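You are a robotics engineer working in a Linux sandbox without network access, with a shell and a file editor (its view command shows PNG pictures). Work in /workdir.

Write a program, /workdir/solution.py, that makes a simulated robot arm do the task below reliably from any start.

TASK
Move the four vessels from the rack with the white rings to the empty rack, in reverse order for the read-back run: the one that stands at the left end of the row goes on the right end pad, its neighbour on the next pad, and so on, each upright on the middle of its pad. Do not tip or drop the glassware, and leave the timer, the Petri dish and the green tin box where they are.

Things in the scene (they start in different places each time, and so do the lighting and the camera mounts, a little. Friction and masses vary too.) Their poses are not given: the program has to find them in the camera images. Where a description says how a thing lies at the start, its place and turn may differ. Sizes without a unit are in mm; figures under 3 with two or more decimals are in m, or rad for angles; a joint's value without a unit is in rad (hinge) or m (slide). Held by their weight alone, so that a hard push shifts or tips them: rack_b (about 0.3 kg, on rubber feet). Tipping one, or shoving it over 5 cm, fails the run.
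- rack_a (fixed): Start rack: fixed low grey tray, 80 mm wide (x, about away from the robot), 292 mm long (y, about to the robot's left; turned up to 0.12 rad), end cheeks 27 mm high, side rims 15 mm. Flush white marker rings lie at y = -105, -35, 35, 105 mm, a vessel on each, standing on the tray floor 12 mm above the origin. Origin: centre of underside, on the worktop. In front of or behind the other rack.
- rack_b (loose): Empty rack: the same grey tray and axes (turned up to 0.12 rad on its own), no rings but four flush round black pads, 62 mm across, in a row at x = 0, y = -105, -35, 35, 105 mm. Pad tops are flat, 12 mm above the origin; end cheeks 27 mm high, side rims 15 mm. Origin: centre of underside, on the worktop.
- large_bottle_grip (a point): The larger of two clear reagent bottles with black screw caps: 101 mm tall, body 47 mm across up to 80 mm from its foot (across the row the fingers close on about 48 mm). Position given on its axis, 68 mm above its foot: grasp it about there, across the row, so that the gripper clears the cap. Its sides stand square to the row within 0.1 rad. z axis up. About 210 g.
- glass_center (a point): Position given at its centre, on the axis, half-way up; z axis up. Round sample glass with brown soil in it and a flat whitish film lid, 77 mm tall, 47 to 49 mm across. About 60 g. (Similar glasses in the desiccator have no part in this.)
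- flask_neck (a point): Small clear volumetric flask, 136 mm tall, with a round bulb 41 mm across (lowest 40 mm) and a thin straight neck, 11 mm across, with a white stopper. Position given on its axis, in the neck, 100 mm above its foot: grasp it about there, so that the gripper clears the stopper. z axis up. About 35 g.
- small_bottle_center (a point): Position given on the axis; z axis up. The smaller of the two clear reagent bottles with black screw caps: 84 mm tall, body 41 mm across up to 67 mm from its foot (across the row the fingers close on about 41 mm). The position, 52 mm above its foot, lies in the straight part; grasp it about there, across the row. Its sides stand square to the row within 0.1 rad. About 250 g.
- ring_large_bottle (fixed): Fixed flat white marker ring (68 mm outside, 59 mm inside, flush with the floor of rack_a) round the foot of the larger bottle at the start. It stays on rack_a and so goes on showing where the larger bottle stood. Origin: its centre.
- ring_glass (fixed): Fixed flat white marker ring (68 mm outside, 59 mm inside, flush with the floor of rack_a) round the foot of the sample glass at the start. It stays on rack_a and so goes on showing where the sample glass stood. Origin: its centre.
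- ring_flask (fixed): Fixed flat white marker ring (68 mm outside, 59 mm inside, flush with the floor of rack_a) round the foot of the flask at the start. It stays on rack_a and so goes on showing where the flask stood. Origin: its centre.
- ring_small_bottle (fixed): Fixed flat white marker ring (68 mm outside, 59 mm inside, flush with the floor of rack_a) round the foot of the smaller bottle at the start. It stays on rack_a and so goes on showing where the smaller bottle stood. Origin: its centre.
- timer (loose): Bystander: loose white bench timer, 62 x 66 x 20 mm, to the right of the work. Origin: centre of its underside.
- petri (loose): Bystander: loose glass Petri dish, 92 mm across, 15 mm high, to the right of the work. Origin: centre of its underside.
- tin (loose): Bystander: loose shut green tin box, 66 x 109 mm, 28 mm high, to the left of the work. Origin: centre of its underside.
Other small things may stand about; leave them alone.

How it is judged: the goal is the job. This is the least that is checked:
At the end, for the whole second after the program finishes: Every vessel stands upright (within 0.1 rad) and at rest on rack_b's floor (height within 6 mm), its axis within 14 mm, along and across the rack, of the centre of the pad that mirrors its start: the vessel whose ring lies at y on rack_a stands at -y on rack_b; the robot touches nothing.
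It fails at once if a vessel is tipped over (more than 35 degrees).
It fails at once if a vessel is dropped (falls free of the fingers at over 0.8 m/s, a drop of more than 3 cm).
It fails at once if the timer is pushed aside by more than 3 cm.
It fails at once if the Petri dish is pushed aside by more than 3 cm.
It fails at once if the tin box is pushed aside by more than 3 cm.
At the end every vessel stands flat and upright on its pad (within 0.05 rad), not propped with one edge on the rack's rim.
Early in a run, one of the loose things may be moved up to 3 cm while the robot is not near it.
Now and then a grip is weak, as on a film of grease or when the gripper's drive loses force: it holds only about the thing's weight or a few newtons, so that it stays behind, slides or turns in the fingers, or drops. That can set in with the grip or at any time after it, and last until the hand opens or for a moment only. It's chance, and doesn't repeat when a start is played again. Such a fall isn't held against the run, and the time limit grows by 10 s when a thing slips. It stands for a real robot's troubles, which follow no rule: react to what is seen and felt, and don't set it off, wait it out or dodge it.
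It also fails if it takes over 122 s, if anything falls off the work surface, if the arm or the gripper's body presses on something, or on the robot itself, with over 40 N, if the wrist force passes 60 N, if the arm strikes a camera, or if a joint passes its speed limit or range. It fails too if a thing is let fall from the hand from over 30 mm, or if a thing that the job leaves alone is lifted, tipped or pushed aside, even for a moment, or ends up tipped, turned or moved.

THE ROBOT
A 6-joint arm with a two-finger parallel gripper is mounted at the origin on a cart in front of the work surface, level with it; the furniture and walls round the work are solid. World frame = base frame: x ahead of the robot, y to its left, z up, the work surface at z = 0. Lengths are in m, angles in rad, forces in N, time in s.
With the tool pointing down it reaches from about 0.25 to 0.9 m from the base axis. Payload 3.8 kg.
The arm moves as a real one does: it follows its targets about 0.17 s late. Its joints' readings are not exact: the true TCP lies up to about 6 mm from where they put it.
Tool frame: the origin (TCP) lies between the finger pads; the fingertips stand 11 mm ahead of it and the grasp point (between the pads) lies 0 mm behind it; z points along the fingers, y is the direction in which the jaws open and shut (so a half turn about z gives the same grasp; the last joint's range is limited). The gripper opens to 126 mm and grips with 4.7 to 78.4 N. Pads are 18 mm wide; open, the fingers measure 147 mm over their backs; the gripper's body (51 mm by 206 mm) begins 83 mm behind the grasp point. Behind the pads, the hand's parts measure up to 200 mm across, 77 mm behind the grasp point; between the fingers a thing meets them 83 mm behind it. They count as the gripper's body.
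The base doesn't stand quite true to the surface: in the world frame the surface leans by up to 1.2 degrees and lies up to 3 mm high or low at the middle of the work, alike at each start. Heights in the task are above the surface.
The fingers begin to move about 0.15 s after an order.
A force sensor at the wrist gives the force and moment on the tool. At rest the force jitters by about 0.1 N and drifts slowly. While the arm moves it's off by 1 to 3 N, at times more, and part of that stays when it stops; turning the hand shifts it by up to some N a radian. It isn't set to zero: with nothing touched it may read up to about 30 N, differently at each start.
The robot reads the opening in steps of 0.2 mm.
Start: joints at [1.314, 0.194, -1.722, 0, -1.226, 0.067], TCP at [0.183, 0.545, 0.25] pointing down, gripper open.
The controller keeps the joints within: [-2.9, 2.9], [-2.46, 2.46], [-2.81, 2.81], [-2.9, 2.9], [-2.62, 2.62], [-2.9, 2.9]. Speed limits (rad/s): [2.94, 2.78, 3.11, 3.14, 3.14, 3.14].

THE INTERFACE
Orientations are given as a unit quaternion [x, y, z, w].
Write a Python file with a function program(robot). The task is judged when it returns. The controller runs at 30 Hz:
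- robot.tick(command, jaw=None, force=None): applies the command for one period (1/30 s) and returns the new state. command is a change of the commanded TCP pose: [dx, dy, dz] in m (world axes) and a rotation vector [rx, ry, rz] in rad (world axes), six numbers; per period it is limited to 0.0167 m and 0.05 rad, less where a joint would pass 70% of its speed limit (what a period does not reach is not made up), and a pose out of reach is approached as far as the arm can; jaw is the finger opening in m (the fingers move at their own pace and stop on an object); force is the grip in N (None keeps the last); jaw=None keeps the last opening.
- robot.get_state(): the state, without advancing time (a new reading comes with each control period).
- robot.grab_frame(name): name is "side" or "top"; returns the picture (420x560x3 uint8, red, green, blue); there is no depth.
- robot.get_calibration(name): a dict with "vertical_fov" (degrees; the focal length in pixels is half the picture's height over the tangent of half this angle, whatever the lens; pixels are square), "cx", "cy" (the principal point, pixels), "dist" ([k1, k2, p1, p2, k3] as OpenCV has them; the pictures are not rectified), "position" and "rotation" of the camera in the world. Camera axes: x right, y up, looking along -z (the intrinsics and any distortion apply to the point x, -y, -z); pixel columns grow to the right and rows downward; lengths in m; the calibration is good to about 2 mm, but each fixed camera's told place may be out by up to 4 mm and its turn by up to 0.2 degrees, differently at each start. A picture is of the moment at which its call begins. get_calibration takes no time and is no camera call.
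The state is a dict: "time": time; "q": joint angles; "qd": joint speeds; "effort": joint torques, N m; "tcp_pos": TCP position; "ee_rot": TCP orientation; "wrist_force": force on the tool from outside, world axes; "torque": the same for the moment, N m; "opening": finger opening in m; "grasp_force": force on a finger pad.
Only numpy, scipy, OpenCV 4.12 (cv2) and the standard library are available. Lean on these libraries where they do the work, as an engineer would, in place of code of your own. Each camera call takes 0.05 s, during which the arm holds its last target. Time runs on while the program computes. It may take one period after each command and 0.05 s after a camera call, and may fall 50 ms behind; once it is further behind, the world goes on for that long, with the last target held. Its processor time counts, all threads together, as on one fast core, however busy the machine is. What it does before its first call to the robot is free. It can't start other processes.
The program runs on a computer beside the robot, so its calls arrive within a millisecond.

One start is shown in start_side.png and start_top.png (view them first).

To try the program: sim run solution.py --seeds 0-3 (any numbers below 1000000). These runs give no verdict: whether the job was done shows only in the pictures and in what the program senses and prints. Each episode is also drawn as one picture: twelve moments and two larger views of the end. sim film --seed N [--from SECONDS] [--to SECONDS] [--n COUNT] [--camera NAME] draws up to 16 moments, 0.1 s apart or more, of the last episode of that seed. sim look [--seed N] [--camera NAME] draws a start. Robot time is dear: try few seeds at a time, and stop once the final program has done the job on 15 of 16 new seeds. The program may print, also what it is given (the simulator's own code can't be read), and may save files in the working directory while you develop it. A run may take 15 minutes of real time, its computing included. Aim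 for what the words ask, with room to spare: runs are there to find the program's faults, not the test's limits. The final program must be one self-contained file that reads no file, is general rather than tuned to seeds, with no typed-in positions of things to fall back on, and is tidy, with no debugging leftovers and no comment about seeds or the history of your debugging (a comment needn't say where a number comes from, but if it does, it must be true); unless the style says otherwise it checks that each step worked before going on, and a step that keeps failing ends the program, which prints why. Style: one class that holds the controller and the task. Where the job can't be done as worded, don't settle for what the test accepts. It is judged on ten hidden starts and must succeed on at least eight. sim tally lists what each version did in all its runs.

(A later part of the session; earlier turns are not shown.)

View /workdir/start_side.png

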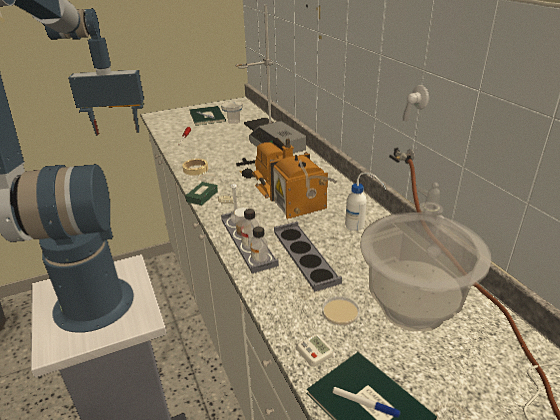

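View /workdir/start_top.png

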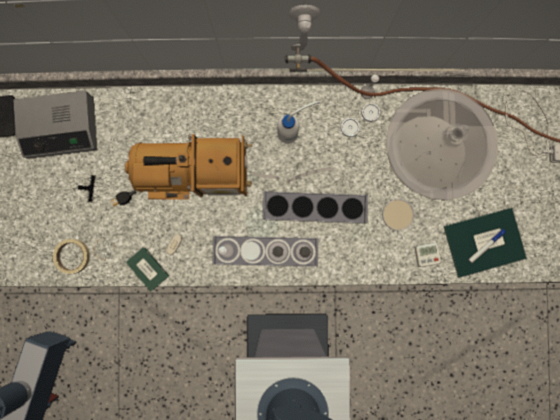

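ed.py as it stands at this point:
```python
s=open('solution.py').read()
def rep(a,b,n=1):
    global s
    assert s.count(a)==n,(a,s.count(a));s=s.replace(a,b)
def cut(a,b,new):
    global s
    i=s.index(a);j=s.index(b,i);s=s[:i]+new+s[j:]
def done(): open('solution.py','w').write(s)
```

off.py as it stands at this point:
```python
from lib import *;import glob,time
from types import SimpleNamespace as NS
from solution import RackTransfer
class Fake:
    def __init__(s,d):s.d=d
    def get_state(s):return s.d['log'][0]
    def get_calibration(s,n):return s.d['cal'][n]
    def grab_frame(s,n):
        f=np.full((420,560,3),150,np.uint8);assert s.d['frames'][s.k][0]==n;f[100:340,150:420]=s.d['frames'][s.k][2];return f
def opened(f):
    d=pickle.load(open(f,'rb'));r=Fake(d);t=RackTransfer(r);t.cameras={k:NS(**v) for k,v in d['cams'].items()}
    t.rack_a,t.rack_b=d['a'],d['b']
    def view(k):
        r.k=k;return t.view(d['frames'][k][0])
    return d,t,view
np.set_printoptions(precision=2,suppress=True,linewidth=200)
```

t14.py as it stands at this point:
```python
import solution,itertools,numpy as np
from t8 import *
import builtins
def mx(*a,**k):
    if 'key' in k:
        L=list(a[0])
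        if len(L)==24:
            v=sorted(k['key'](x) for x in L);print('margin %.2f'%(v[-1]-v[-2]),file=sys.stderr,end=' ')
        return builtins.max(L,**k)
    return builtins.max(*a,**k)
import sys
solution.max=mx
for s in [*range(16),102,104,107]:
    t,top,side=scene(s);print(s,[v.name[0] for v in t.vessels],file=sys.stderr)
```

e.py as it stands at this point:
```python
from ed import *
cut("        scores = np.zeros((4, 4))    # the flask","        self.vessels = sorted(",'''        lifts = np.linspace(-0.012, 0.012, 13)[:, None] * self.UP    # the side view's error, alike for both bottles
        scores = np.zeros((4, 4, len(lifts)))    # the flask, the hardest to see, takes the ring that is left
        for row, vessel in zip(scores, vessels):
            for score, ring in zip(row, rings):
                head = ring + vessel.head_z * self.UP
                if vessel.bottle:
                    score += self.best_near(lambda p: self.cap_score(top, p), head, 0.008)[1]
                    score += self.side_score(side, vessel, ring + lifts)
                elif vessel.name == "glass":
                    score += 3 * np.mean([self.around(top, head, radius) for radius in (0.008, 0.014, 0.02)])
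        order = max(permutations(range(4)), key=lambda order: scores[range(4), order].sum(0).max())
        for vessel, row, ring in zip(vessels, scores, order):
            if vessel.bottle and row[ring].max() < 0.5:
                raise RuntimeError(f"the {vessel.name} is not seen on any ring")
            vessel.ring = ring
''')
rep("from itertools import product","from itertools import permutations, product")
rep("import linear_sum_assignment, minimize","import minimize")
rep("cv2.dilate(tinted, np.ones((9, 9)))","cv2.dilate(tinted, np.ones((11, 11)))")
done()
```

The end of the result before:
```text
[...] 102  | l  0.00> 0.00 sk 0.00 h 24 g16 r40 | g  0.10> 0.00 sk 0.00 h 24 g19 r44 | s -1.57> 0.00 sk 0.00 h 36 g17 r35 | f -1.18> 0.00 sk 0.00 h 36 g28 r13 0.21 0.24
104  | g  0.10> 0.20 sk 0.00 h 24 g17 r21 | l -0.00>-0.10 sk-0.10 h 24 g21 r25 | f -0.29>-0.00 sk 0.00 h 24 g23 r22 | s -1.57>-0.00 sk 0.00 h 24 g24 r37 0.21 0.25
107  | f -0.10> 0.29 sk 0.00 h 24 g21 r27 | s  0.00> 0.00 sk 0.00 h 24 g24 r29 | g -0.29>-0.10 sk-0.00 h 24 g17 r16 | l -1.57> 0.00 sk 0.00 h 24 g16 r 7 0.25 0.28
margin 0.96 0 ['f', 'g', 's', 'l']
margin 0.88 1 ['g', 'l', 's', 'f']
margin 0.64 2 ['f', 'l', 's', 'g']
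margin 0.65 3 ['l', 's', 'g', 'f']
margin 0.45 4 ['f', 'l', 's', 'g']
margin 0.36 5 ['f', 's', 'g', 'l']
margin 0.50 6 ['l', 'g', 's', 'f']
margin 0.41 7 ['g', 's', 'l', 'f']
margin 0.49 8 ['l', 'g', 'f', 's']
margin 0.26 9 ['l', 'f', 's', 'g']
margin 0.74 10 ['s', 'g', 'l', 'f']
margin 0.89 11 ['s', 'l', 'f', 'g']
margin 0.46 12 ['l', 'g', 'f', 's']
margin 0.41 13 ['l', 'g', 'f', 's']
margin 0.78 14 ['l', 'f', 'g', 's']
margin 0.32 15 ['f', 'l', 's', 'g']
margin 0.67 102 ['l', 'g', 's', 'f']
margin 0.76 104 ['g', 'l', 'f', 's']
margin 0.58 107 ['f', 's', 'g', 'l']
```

```bash
cd /workdir && sed -i "s/v=sorted(k\['key'\](x) for x in L);print('margin %.2f'%(v\[-1\]-v\[-2\]),file=sys.stderr,end=' ')/v=sorted((k['key'](x),x) for x in L);print('margin',[('%.2f'%(v[-1][0]-a),b) for a,b in v[::-1][:3]],file=sys.stderr,end=' ')/" t14.py && python3 t14.py
```

```text
margin [('0.00', (3, 2, 1, 0)), ('0.96', (3, 2, 0, 1)), ('1.30', (2, 3, 1, 0))] 0 ['f', 'g', 's', 'l']
margin [('0.00', (1, 2, 0, 3)), ('0.88', (1, 2, 3, 0)), ('0.92', (2, 1, 0, 3))] 1 ['g', 'l', 's', 'f']
margin [('0.00', (1, 2, 3, 0)), ('0.64', (2, 1, 3, 0)), ('0.78', (1, 2, 0, 3))] 2 ['f', 'l', 's', 'g']
margin [('0.00', (0, 1, 2, 3)), ('0.65', (0, 1, 3, 2)), ('1.26', (1, 0, 2, 3))] 3 ['l', 's', 'g', 'f']
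margin [('0.00', (1, 2, 3, 0)), ('0.45', (1, 2, 0, 3)), ('0.64', (2, 1, 3, 0))] 4 ['f', 'l', 's', 'g']
margin [('0.00', (3, 1, 2, 0)), ('0.36', (3, 1, 0, 2)), ('1.32', (1, 3, 2, 0))] 5 ['f', 's', 'g', 'l']
margin [('0.00', (0, 2, 1, 3)), ('0.50', (0, 2, 3, 1)), ('0.92', (2, 0, 1, 3))] 6 ['l', 'g', 's', 'f']
margin [('0.00', (2, 1, 0, 3)), ('0.41', (2, 1, 3, 0)), ('1.43', (2, 3, 0, 1))] 7 ['g', 's', 'l', 'f']
margin [('0.00', (0, 3, 1, 2)), ('0.49', (0, 3, 2, 1)), ('0.74', (3, 0, 1, 2))] 8 ['l', 'g', 'f', 's']
margin [('0.00', (0, 2, 3, 1)), ('0.26', (0, 2, 1, 3)), ('0.96', (3, 2, 1, 0))] 9 ['l', 'f', 's', 'g']
margin [('0.00', (2, 0, 1, 3)), ('0.74', (2, 0, 3, 1)), ('1.25', (0, 2, 1, 3))] 10 ['s', 'g', 'l', 'f']
margin [('0.00', (1, 0, 3, 2)), ('0.89', (0, 1, 3, 2)), ('1.03', (1, 0, 2, 3))] 11 ['s', 'l', 'f', 'g']
margin [('0.00', (0, 3, 1, 2)), ('0.46', (0, 3, 2, 1)), ('0.79', (3, 0, 1, 2))] 12 ['l', 'g', 'f', 's']
margin [('0.00', (0, 3, 1, 2)), ('0.41', (0, 3, 2, 1)), ('1.29', (2, 3, 1, 0))] 13 ['l', 'g', 'f', 's']
margin [('0.00', (0, 3, 2, 1)), ('0.78', (0, 3, 1, 2)), ('1.10', (3, 0, 2, 1))] 14 ['l', 'f', 'g', 's']
margin [('0.00', (1, 2, 3, 0)), ('0.32', (1, 2, 0, 3)), ('0.50', (2, 1, 3, 0))] 15 ['f', 'l', 's', 'g']
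margin [('0.00', (0, 2, 1, 3)), ('0.67', (0, 2, 3, 1)), ('1.12', (3, 2, 1, 0))] 102 ['l', 'g', 's', 'f']
margin [('0.00', (1, 3, 0, 2)), ('0.76', (1, 3, 2, 0)), ('0.83', (3, 1, 0, 2))] 104 ['g', 'l', 'f', 's']
margin [('0.00', (3, 1, 2, 0)), ('0.58', (3, 1, 0, 2)), ('0.79', (1, 3, 2, 0))] 107 ['f', 's', 'g', 'l']
```

```bash
cd /workdir && cat > e.py <<'E'
from ed import *
rep('''                    score += self.side_score(side, vessel, ring + lifts)
                elif vessel.name == "glass":
                    score += 3 * np.mean([self.around(top, head, radius) for radius in (0.008, 0.014, 0.02)])
''','''                elif vessel.name == "glass":
                    score += 3 * np.mean([self.around(top, head, radius) for radius in (0.008, 0.014, 0.02)])
                if vessel.name != "flask":
                    score += self.side_score(side, vessel, ring + lifts)
''')
rep("# the side view's error, alike for both bottles","# the side view's error, alike for all")
done()
E
python3 e.py; python3 t14.py
```

```text
margin [('0.00', (3, 2, 1, 0)), ('1.60', (3, 0, 1, 2)), ('1.61', (0, 2, 1, 3))] 0 ['f', 'g', 's', 'l']
margin [('0.00', (1, 2, 0, 3)), ('1.01', (1, 3, 0, 2)), ('1.19', (3, 2, 0, 1))] 1 ['g', 'l', 's', 'f']
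margin [('0.00', (1, 2, 3, 0)), ('0.98', (2, 1, 3, 0)), ('1.38', (0, 2, 3, 1))] 2 ['f', 'l', 's', 'g']
margin [('0.00', (0, 1, 2, 3)), ('1.28', (3, 1, 2, 0)), ('1.67', (0, 3, 2, 1))] 3 ['l', 's', 'g', 'f']
margin [('0.00', (1, 2, 3, 0)), ('1.33', (1, 2, 0, 3)), ('1.60', (0, 2, 3, 1))] 4 ['f', 'l', 's', 'g']
margin [('0.00', (3, 1, 2, 0)), ('1.14', (3, 1, 0, 2)), ('1.57', (0, 1, 2, 3))] 5 ['f', 's', 'g', 'l']
margin [('0.00', (0, 2, 1, 3)), ('1.02', (0, 2, 3, 1)), ('1.51', (3, 2, 1, 0))] 6 ['l', 'g', 's', 'f']
margin [('0.00', (2, 1, 0, 3)), ('1.43', (2, 3, 0, 1)), ('1.57', (2, 1, 3, 0))] 7 ['g', 's', 'l', 'f']
margin [('0.00', (0, 3, 1, 2)), ('1.23', (0, 3, 2, 1)), ('1.42', (2, 3, 1, 0))] 8 ['l', 'g', 'f', 's']
margin [('0.00', (0, 2, 3, 1)), ('1.06', (0, 2, 1, 3)), ('1.31', (1, 2, 3, 0))] 9 ['l', 'f', 's', 'g']
margin [('0.00', (2, 0, 1, 3)), ('1.48', (3, 0, 1, 2)), ('1.53', (2, 3, 1, 0))] 10 ['s', 'g', 'l', 'f']
margin [('0.00', (1, 0, 3, 2)), ('1.39', (1, 2, 3, 0)), ('1.42', (0, 1, 3, 2))] 11 ['s', 'l', 'f', 'g']
margin [('0.00', (0, 3, 1, 2)), ('1.45', (0, 3, 2, 1)), ('1.55', (2, 3, 1, 0))] 12 ['l', 'g', 'f', 's']
margin [('0.00', (0, 3, 1, 2)), ('0.99', (0, 3, 2, 1)), ('1.22', (2, 3, 1, 0))] 13 ['l', 'g', 'f', 's']
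margin [('0.00', (0, 3, 2, 1)), ('1.34', (1, 3, 2, 0)), ('1.40', (0, 1, 2, 3))] 14 ['l', 'f', 'g', 's']
margin [('0.00', (1, 2, 3, 0)), ('1.19', (1, 0, 3, 2)), ('1.30', (1, 2, 0, 3))] 15 ['f', 'l', 's', 'g']
margin [('0.00', (0, 2, 1, 3)), ('0.89', (0, 2, 3, 1)), ('1.08', (3, 2, 1, 0))] 102 ['l', 'g', 's', 'f']
margin [('0.00', (1, 3, 0, 2)), ('1.61', (3, 1, 0, 2)), ('1.64', (2, 3, 0, 1))] 104 ['g', 'l', 'f', 's']
margin [('0.00', (3, 1, 2, 0)), ('1.52', (3, 1, 0, 2)), ('1.60', (0, 1, 2, 3))] 107 ['f', 's', 'g', 'l']
```

```bash
cd /workdir && cat solution.py spy.py h4.py > dev.py && sim run dev.py --seeds 102,104,107 2>&1 | tail -120
```

```text
seed 102: ran (66.9 s, 0.22 s of it while the program computed)
  peaks (forces smoothed over 0.04 s; joint_speed as a share of its limit): {'wrist_N': 19.27, 'joint_speed': 0.5}
  printed:
    [  3.2 s] from right to left: large bottle, glass, small bottle, flask
    [  5.2 s] the rack with the pads has moved 24 mm
    [ 14.1 s]   touch 1.4 mm, peak 12.4 N, on tray
    [ 17.2 s]   large bottle found at [-1.  -0.5]
    [ 27.1 s]   touch 0.9 mm, peak 12.3 N, on tray
    [ 30.2 s]   glass found at [2. 1.]
    [ 44.1 s]   touch 1.4 mm, peak 7.7 N, on tray
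    [ 47.1 s]   small bottle found at [1. 1.]
    [ 62.4 s]   touch -0.8 mm, peak 10.9 N, on tray
    [ 65.5 s]   flask found at [2.5 1.5]
    [ 65.5 s] done; distances from the pads' centres: large bottle 1.1 mm, glass 2.2 mm, small bottle 1.4 mm, flask 2.9 mm
    data/r_4738940.pkl
seed 104: ran (65.26 s, 0.23 s of it while the program computed)
  peaks (forces smoothed over 0.04 s; joint_speed as a share of its limit): {'wrist_N': 18.15, 'joint_speed': 0.45}
  printed:
    [  3.2 s] from right to left: glass, large bottle, flask, small bottle
    [  5.0 s] the rack with the pads has moved 25 mm
    [ 14.8 s]   touch 2.0 mm, peak 10.0 N, on tray
    [ 18.1 s]   glass found at [-0.5  1. ]
    [ 27.7 s]   touch 1.4 mm, peak 10.7 N, on tray
    [ 30.9 s]   large bottle found at [-0.5  0.5]
    [ 42.0 s]   touch 0.7 mm, peak 8.4 N, on tray
    [ 45.2 s]   flask found at [-0.5  2. ]
    [ 60.5 s]   touch 1.9 mm, peak 11.3 N, on tray
    [ 63.8 s]   small bottle found at [0.  1.5]
    [ 63.8 s] done; distances from the pads' centres: glass 1.1 mm, large bottle 0.7 mm, flask 2.1 mm, small bottle 1.5 mm
    data/r_4438656.pkl
seed 107: ran (118.81 s, 0.19 s of it while the program computed)
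  peaks (forces smoothed over 0.04 s; joint_speed as a share of its limit): {'wrist_N': 31.13, 'joint_speed': 0.48}
  printed:
    [  3.2 s] from right to left: flask, small bottle, glass, large bottle
    [  5.0 s] the rack with the pads has moved 27 mm
    [ 13.9 s]   touch 1.5 mm, peak 8.2 N, on tray
    [ 17.0 s]   flask found at [0.5 1. ]
    [ 26.8 s]   touch 2.5 mm, peak 12.9 N, on tray
    [ 30.0 s]   small bottle found at [1.  1.5]
    [ 41.9 s]   touch 3.3 mm, peak 12.0 N, on tray
    [ 45.2 s]   glass found at [2.  2.5]
    [ 59.2 s] slip while carrying the large bottle
    [ 61.5 s]   touch 9.5 mm, peak 22.0 N, on bench
    [ 64.6 s]   large bottle found at [0.  2.5]
    [ 71.6 s] bump while carrying the large bottle
    [ 74.6 s]   touch 0.4 mm, peak 12.3 N, on bench
    [ 77.7 s]   large bottle found at [0.5 0.5]
    [ 84.9 s] bump while carrying the large bottle
    [ 87.8 s]   touch 0.5 mm, peak 12.1 N, on bench
    [ 90.9 s]   large bottle found at [0. 0.]
    [ 98.1 s] bump while carrying the large bottle
    [101.0 s]   touch 0.4 mm, peak 11.8 N, on bench
    [104.1 s]   large bottle found at [ 0.  -0.5]
    [111.2 s] bump while carrying the large bottle
    [114.2 s]   touch 0.4 mm, peak 12.8 N, on bench
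    [117.3 s]   large bottle found at [ 0.5 -0.5]
    [117.3 s] STOPPED the large bottle is not on its pad after 5 tries
    data/r_4436463.pkl
seed 102 drawn, picture: /workdir/pics/film_66_102.png
seed 104 drawn, picture: /workdir/pics/film_66_104.png
seed 107 drawn, picture: /workdir/pics/film_66_107.png
3 run
```

View /workdir/pics/film_66_107.png

```bash
cd /workdir && cat > t15.py <<'E'
from off import *
from scipy.spatial.transform import Rotation as R
d,t,view=opened('data/r_4436463.pkl');print(d['a'],d['b'],t.slots(d['b']))
for st in d['log']:
    if 56<st['time']<61.5 or 68.5<st['time']<73:
        if round(st['time']*30)%3==0:
            a=R.from_quat(st['ee_rot']).as_matrix()[:,1]
            print('%.1f'%st['time'],(np.array(st['tcp_pos'])*1000).round(1),'%.2f'%np.arctan2(a[1],a[0]),np.array(st['wrist_force']).round(1),np.array(st['torque']).round(2),'%.1f %.1f'%(st['opening']*1000,st['grasp_force']))
E
python3 t15.py; sim film --seed 107 --from 56 --to 72 --n 16 --camera side
```

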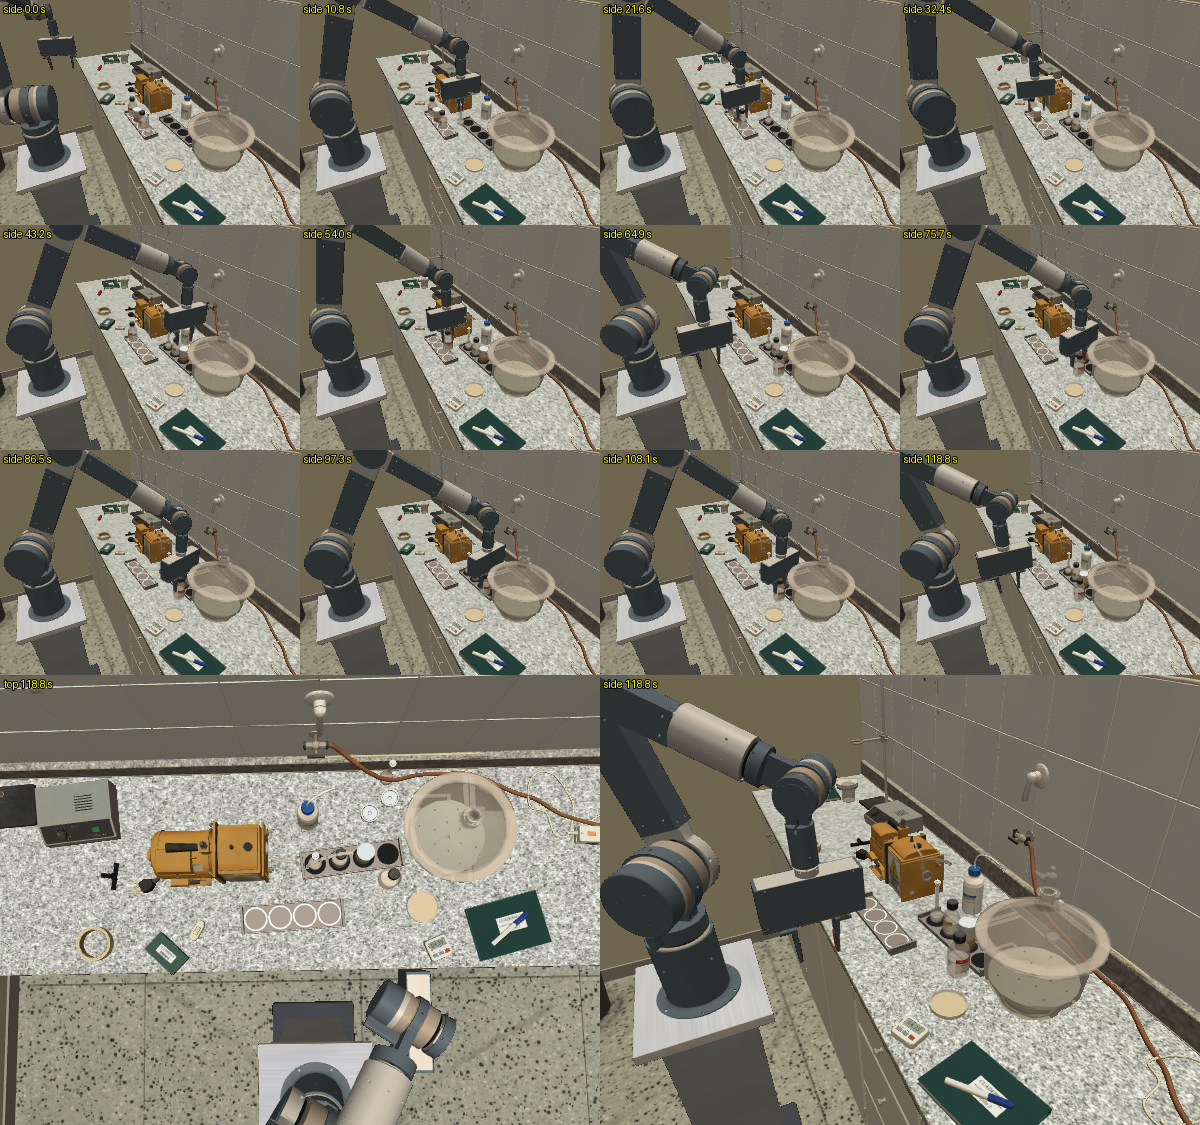

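```text
[0.51 0.05 0.06] [ 0.67 -0.12  0.12] [[ 0.69 -0.22  0.01]
 [ 0.68 -0.15  0.01]
 [ 0.67 -0.08  0.01]
 [ 0.66 -0.01  0.01]]
56.1 [ 576.3 -127.6   98. ] -0.00 [-0.6  4.8  3. ] [-0.32 -0.23  0.16] 47.2 15.9
56.2 [ 575.9 -131.9   94.6] -0.00 [-0.5  4.1  3. ] [-0.36 -0.2   0.17] 47.2 15.9
56.4 [ 578.8 -143.6   87.3] -0.00 [-0.5  5.7  3. ] [-0.29 -0.21  0.18] 47.2 15.9
56.5 [ 581.1 -149.5   87.1] -0.00 [-0.3  3.9  3.3] [-0.35 -0.19  0.18] 47.2 15.9
56.7 [ 586.8 -164.5   87.3] -0.00 [-0.8  5.   2.9] [-0.29 -0.17  0.16] 47.2 15.9
56.8 [ 588.8 -170.5   87. ] 0.00 [-0.5  4.6  3.2] [-0.36 -0.2   0.17] 47.2 15.9
57.0 [ 591.7 -182.9   86.6] 0.08 [0.6 5.3 3.4] [-0.29 -0.22  0.18] 47.2 15.9
57.1 [ 592.6 -187.1   86.5] 0.13 [-0.2  4.3  3.5] [-0.33 -0.21  0.21] 47.2 15.9
57.3 [ 595.3 -197.6   86.3] 0.25 [-0.3  5.6  3.6] [-0.25 -0.23  0.22] 47.2 15.9
57.4 [ 596.3 -201.8   86.2] 0.31 [-0.5  5.6  3.6] [-0.29 -0.24  0.24] 47.2 15.9
57.6 [ 599.  -212.2   86. ] 0.44 [-0.6  5.8  4.1] [-0.22 -0.26  0.26] 47.2 15.9
57.7 [ 599.9 -216.4   86.1] 0.49 [-1.3  4.6  2.8] [-0.25 -0.26  0.28] 47.2 15.9
57.9 [ 602.1 -226.    91.4] 0.57 [0.2 5.3 3.1] [-0.21 -0.32  0.29] 47.2 15.9
58.0 [ 602.7 -229.1   94.4] 0.58 [-0.6  4.6  3.4] [-0.23 -0.28  0.29] 47.2 15.9
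58.3 [ 602.3 -231.2   96.6] 0.59 [-0.1  5.8  3.3] [-0.19 -0.28  0.29] 47.2 15.9
58.4 [ 602.2 -231.2   96.6] 0.59 [-0.2  5.7  3.1] [-0.2  -0.26  0.3 ] 47.2 15.9
58.5 [ 603.3 -231.5   97.7] 0.59 [-0.7  6.1  4.2] [-0.18 -0.25  0.3 ] 47.2 15.9
58.7 [ 614.7 -234.2   99.1] 0.58 [-0.8  4.8  3.4] [-0.25 -0.26  0.3 ] 47.2 15.9
58.8 [ 620.5 -232.8   98.1] 0.59 [-0.4  5.4  4.6] [-0.23 -0.25  0.31] 47.2 16.0
59.0 [ 634.9 -228.7   96.9] 0.55 [-0.1  5.7  3.8] [-0.19 -0.31  0.28] 47.2 16.0
59.1 [ 639.5 -227.8   96.9] 0.51 [0.3 6.2 4.1] [-0.2  -0.29  0.28] 47.2 16.0
59.3 [ 648.7 -226.9   96.8] 0.40 [-0.6  5.6  4.2] [-0.29 -0.17  0.28] 47.2 16.0
59.4 [ 641.7 -224.9   94.4] 0.39 [-0.2  6.2  3.2] [-0.18 -0.25  0.27] 47.2 16.0
59.5 [ 635.2 -224.4   93.4] 0.38 [-1.2  5.9  3.2] [-0.22 -0.19  0.27] 47.2 16.0
59.6 [ 634.1 -226.    95.1] 0.37 [0.2 5.3 3.3] [-0.26 -0.24  0.25] 47.2 16.0
59.7 [ 634.7 -227.6   96.6] 0.37 [0.3 5.  3.7] [-0.28 -0.31  0.24] 47.2 16.0
59.8 [ 632.4 -227.7   96.7] 0.37 [0.9 5.8 3.3] [-0.29 -0.32  0.26] 47.2 16.0
59.9 [ 626.  -226.1   96.3] 0.37 [-0.2  5.8  3.5] [-0.26 -0.29  0.25] 47.2 16.0
60.0 [ 618.3 -223.8   96.4] 0.37 [-1.1  4.9  2.9] [-0.26 -0.24  0.27] 47.2 16.0
60.1 [ 612.4 -222.    96.9] 0.37 [-0.5  5.2  2.6] [-0.24 -0.18  0.26] 47.2 16.0
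60.2 [ 610.3 -221.4   97.4] 0.37 [-0.4  5.5  3.4] [-0.24 -0.22  0.27] 47.2 16.0
60.3 [ 610.6 -221.5   97.3] 0.37 [-0.1  5.2  3.4] [-0.24 -0.23  0.26] 47.2 16.0
60.4 [ 611.2 -221.7   97. ] 0.37 [0.  5.2 3.5] [-0.25 -0.25  0.27] 47.2 16.0
60.5 [ 611.5 -221.8   96.3] 0.37 [0.1 5.2 3.4] [-0.25 -0.24  0.27] 47.2 16.0
60.6 [ 611.5 -221.8   94.1] 0.37 [-0.   5.2  3.8] [-0.24 -0.25  0.26] 47.2 16.0
60.7 [ 610.8 -221.6   90.1] 0.37 [-0.1  5.4  3.2] [-0.25 -0.25  0.25] 47.2 16.0
60.8 [ 610.2 -221.4   86. ] 0.37 [0.7 5.2 3.2] [-0.25 -0.24  0.25] 47.2 16.0
60.9 [ 610.  -221.3   82.8] 0.37 [0.  5.7 3.6] [-0.23 -0.26  0.25] 47.2 16.0
61.0 [ 609.9 -221.3   80.1] 0.37 [-0.   5.8  3.5] [-0.26 -0.25  0.25] 47.2 16.0
61.1 [ 609.9 -221.3   77.5] 0.37 [-0.   5.7  3.6] [-0.24 -0.27  0.26] 47.2 16.0
61.2 [ 609.9 -221.3   75. ] 0.37 [-0.1  5.7  3.1] [-0.27 -0.25  0.26] 47.2 16.0
61.3 [ 609.9 -221.3   72.5] 0.37 [0.3 5.7 3.5] [-0.26 -0.26  0.28] 47.2 16.0
61.4 [ 610.5 -221.6   71.4] 0.37 [-1.3 -1.1 25.6] [-1.41  0.33  0.31] 47.2 16.0
68.5 [ 610.2 -218.3   62.3] 0.37 [1.8 5.2 8.8] [-0.29 -0.65  0.25] 47.2 16.0
68.7 [ 610.3 -218.4   62.3] 0.37 [-0.9  6.5 20.7] [0.02 0.   0.25] 47.2 16.0
68.8 [ 610.3 -218.4   62.3] 0.37 [-0.9  6.6 20.8] [ 0.01 -0.01  0.24] 47.2 16.0
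68.9 [ 610.3 -218.4   62.3] 0.37 [-0.8  6.6 20.8] [0.01 0.   0.26] 47.2 16.0
69.0 [ 610.3 -218.4   62.3] 0.37 [-1.   6.6 20.7] [ 0.03 -0.    0.26] 47.2 16.0
69.1 [ 609.3 -218.1   62.4] 0.37 [0.8 4.9 4.5] [-0.3  -0.44  0.26] 47.2 16.0
69.2 [ 606.7 -217.3   64.7] 0.37 [-1.4  6.   2.5] [-0.25 -0.24  0.23] 47.2 16.0
69.3 [ 605.8 -217.    69.9] 0.37 [-0.3  5.2  3.1] [-0.23 -0.23  0.26] 47.2 16.0
69.4 [ 606.9 -217.3   76.4] 0.37 [0.  5.6 3.3] [-0.24 -0.25  0.27] 47.2 16.0
69.5 [ 608.9 -218.    81.8] 0.37 [-0.6  5.4  3.4] [-0.24 -0.26  0.26] 47.2 16.0
69.6 [ 609.8 -218.2   84.6] 0.37 [-0.2  5.2  3.6] [-0.25 -0.26  0.24] 47.2 16.0
69.7 [ 609.8 -218.2   85.3] 0.37 [-0.2  5.2  3.5] [-0.24 -0.23  0.27] 47.2 16.0
69.8 [ 609.6 -218.1   85.3] 0.37 [0.  5.5 3.3] [-0.23 -0.26  0.25] 47.2 16.0
70.0 [ 609.8 -218.2   85.5] 0.37 [0.2 5.4 3.3] [-0.24 -0.25  0.26] 47.2 16.0
70.1 [ 609.8 -218.2   85.5] 0.37 [0.  5.4 3.2] [-0.22 -0.27  0.26] 47.2 16.0
70.3 [ 612.2 -218.3   87.7] 0.39 [-1.5  5.8  2.4] [-0.24 -0.14  0.29] 47.2 16.0
70.4 [ 620.8 -218.3   91.4] 0.39 [0.6 5.7 4.4] [-0.25 -0.29  0.27] 47.2 16.0
70.6 [ 632.7 -217.3   88.1] 0.39 [0.5 5.4 2.9] [-0.26 -0.26  0.27] 47.2 16.0
70.7 [ 638.9 -216.6   85.9] 0.36 [-0.1  5.2  3.1] [-0.25 -0.28  0.26] 47.2 16.0
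70.9 [ 643.3 -217.4   85.5] 0.32 [0.6 5.9 3.1] [-0.17 -0.31  0.23] 47.2 16.0
71.0 [ 641.9 -221.5   85.5] 0.31 [-0.1  5.   3.1] [-0.28 -0.25  0.24] 47.2 16.0
71.3 [ 639.8 -227.3   85.5] 0.30 [-0.3  4.9  3.3] [-0.27 -0.25  0.24] 47.2 16.0
71.4 [ 639.4 -227.2   85.2] 0.29 [-0.6  5.2  2.9] [-0.21 -0.21  0.23] 47.2 16.0
71.5 [ 639.3 -227.    85.2] 0.29 [0.2 5.3 3.7] [-0.28 -0.28  0.23] 47.2 16.0
71.7 [ 644.6 -226.4   84.1] 0.29 [-12.6  28.6   8.4] [1.98 0.75 1.06] 47.2 16.0
71.8 [ 643.7 -226.1   83. ] 0.29 [-0.2  5.2  2.8] [-0.34 -0.25  0.25] 47.2 16.0
71.9 [ 639.6 -224.9   81.6] 0.29 [-0.6  5.3  3.5] [-0.27 -0.23  0.26] 47.2 16.0
72.0 [ 637.9 -224.4   82.2] 0.29 [-0.2  5.6  3.5] [-0.25 -0.19  0.23] 47.2 16.0
72.1 [ 638.5 -224.6   83.7] 0.29 [0.2 5.3 3.2] [-0.29 -0.26  0.25] 47.2 16.0
72.2 [ 637.9 -224.4   84.5] 0.29 [0.4 5.4 3. ] [-0.23 -0.31  0.26] 47.2 16.0
72.3 [ 633.1 -224.3   84.5] 0.29 [0.6 5.3 2.7] [-0.29 -0.29  0.25] 47.2 16.0
72.4 [ 625.6 -222.9   84.4] 0.29 [-0.5  5.1  2.9] [-0.28 -0.25  0.24] 47.2 16.0
72.5 [ 618.1 -220.9   84.7] 0.29 [-1.2  5.7  2.5] [-0.26 -0.2   0.24] 47.2 16.0
72.6 [ 612.6 -219.5   85.2] 0.29 [-0.8  5.2  3.4] [-0.25 -0.19  0.22] 47.2 16.0
72.7 [ 610.7 -219.    85.5] 0.29 [-0.3  5.3  3.2] [-0.27 -0.22  0.25] 47.2 16.0
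72.8 [ 610.9 -219.1   85.4] 0.29 [-0.   5.3  3.6] [-0.25 -0.24  0.23] 47.2 16.0
72.9 [ 611.5 -219.3   85. ] 0.29 [0.3 5.  3.5] [-0.27 -0.24  0.23] 47.2 16.0
73.0 [ 611.8 -219.4   84.4] 0.29 [-0.3  5.2  3.7] [-0.26 -0.23  0.24] 47.2 16.0
picture: /workdir/pics/part_5_107.png
```

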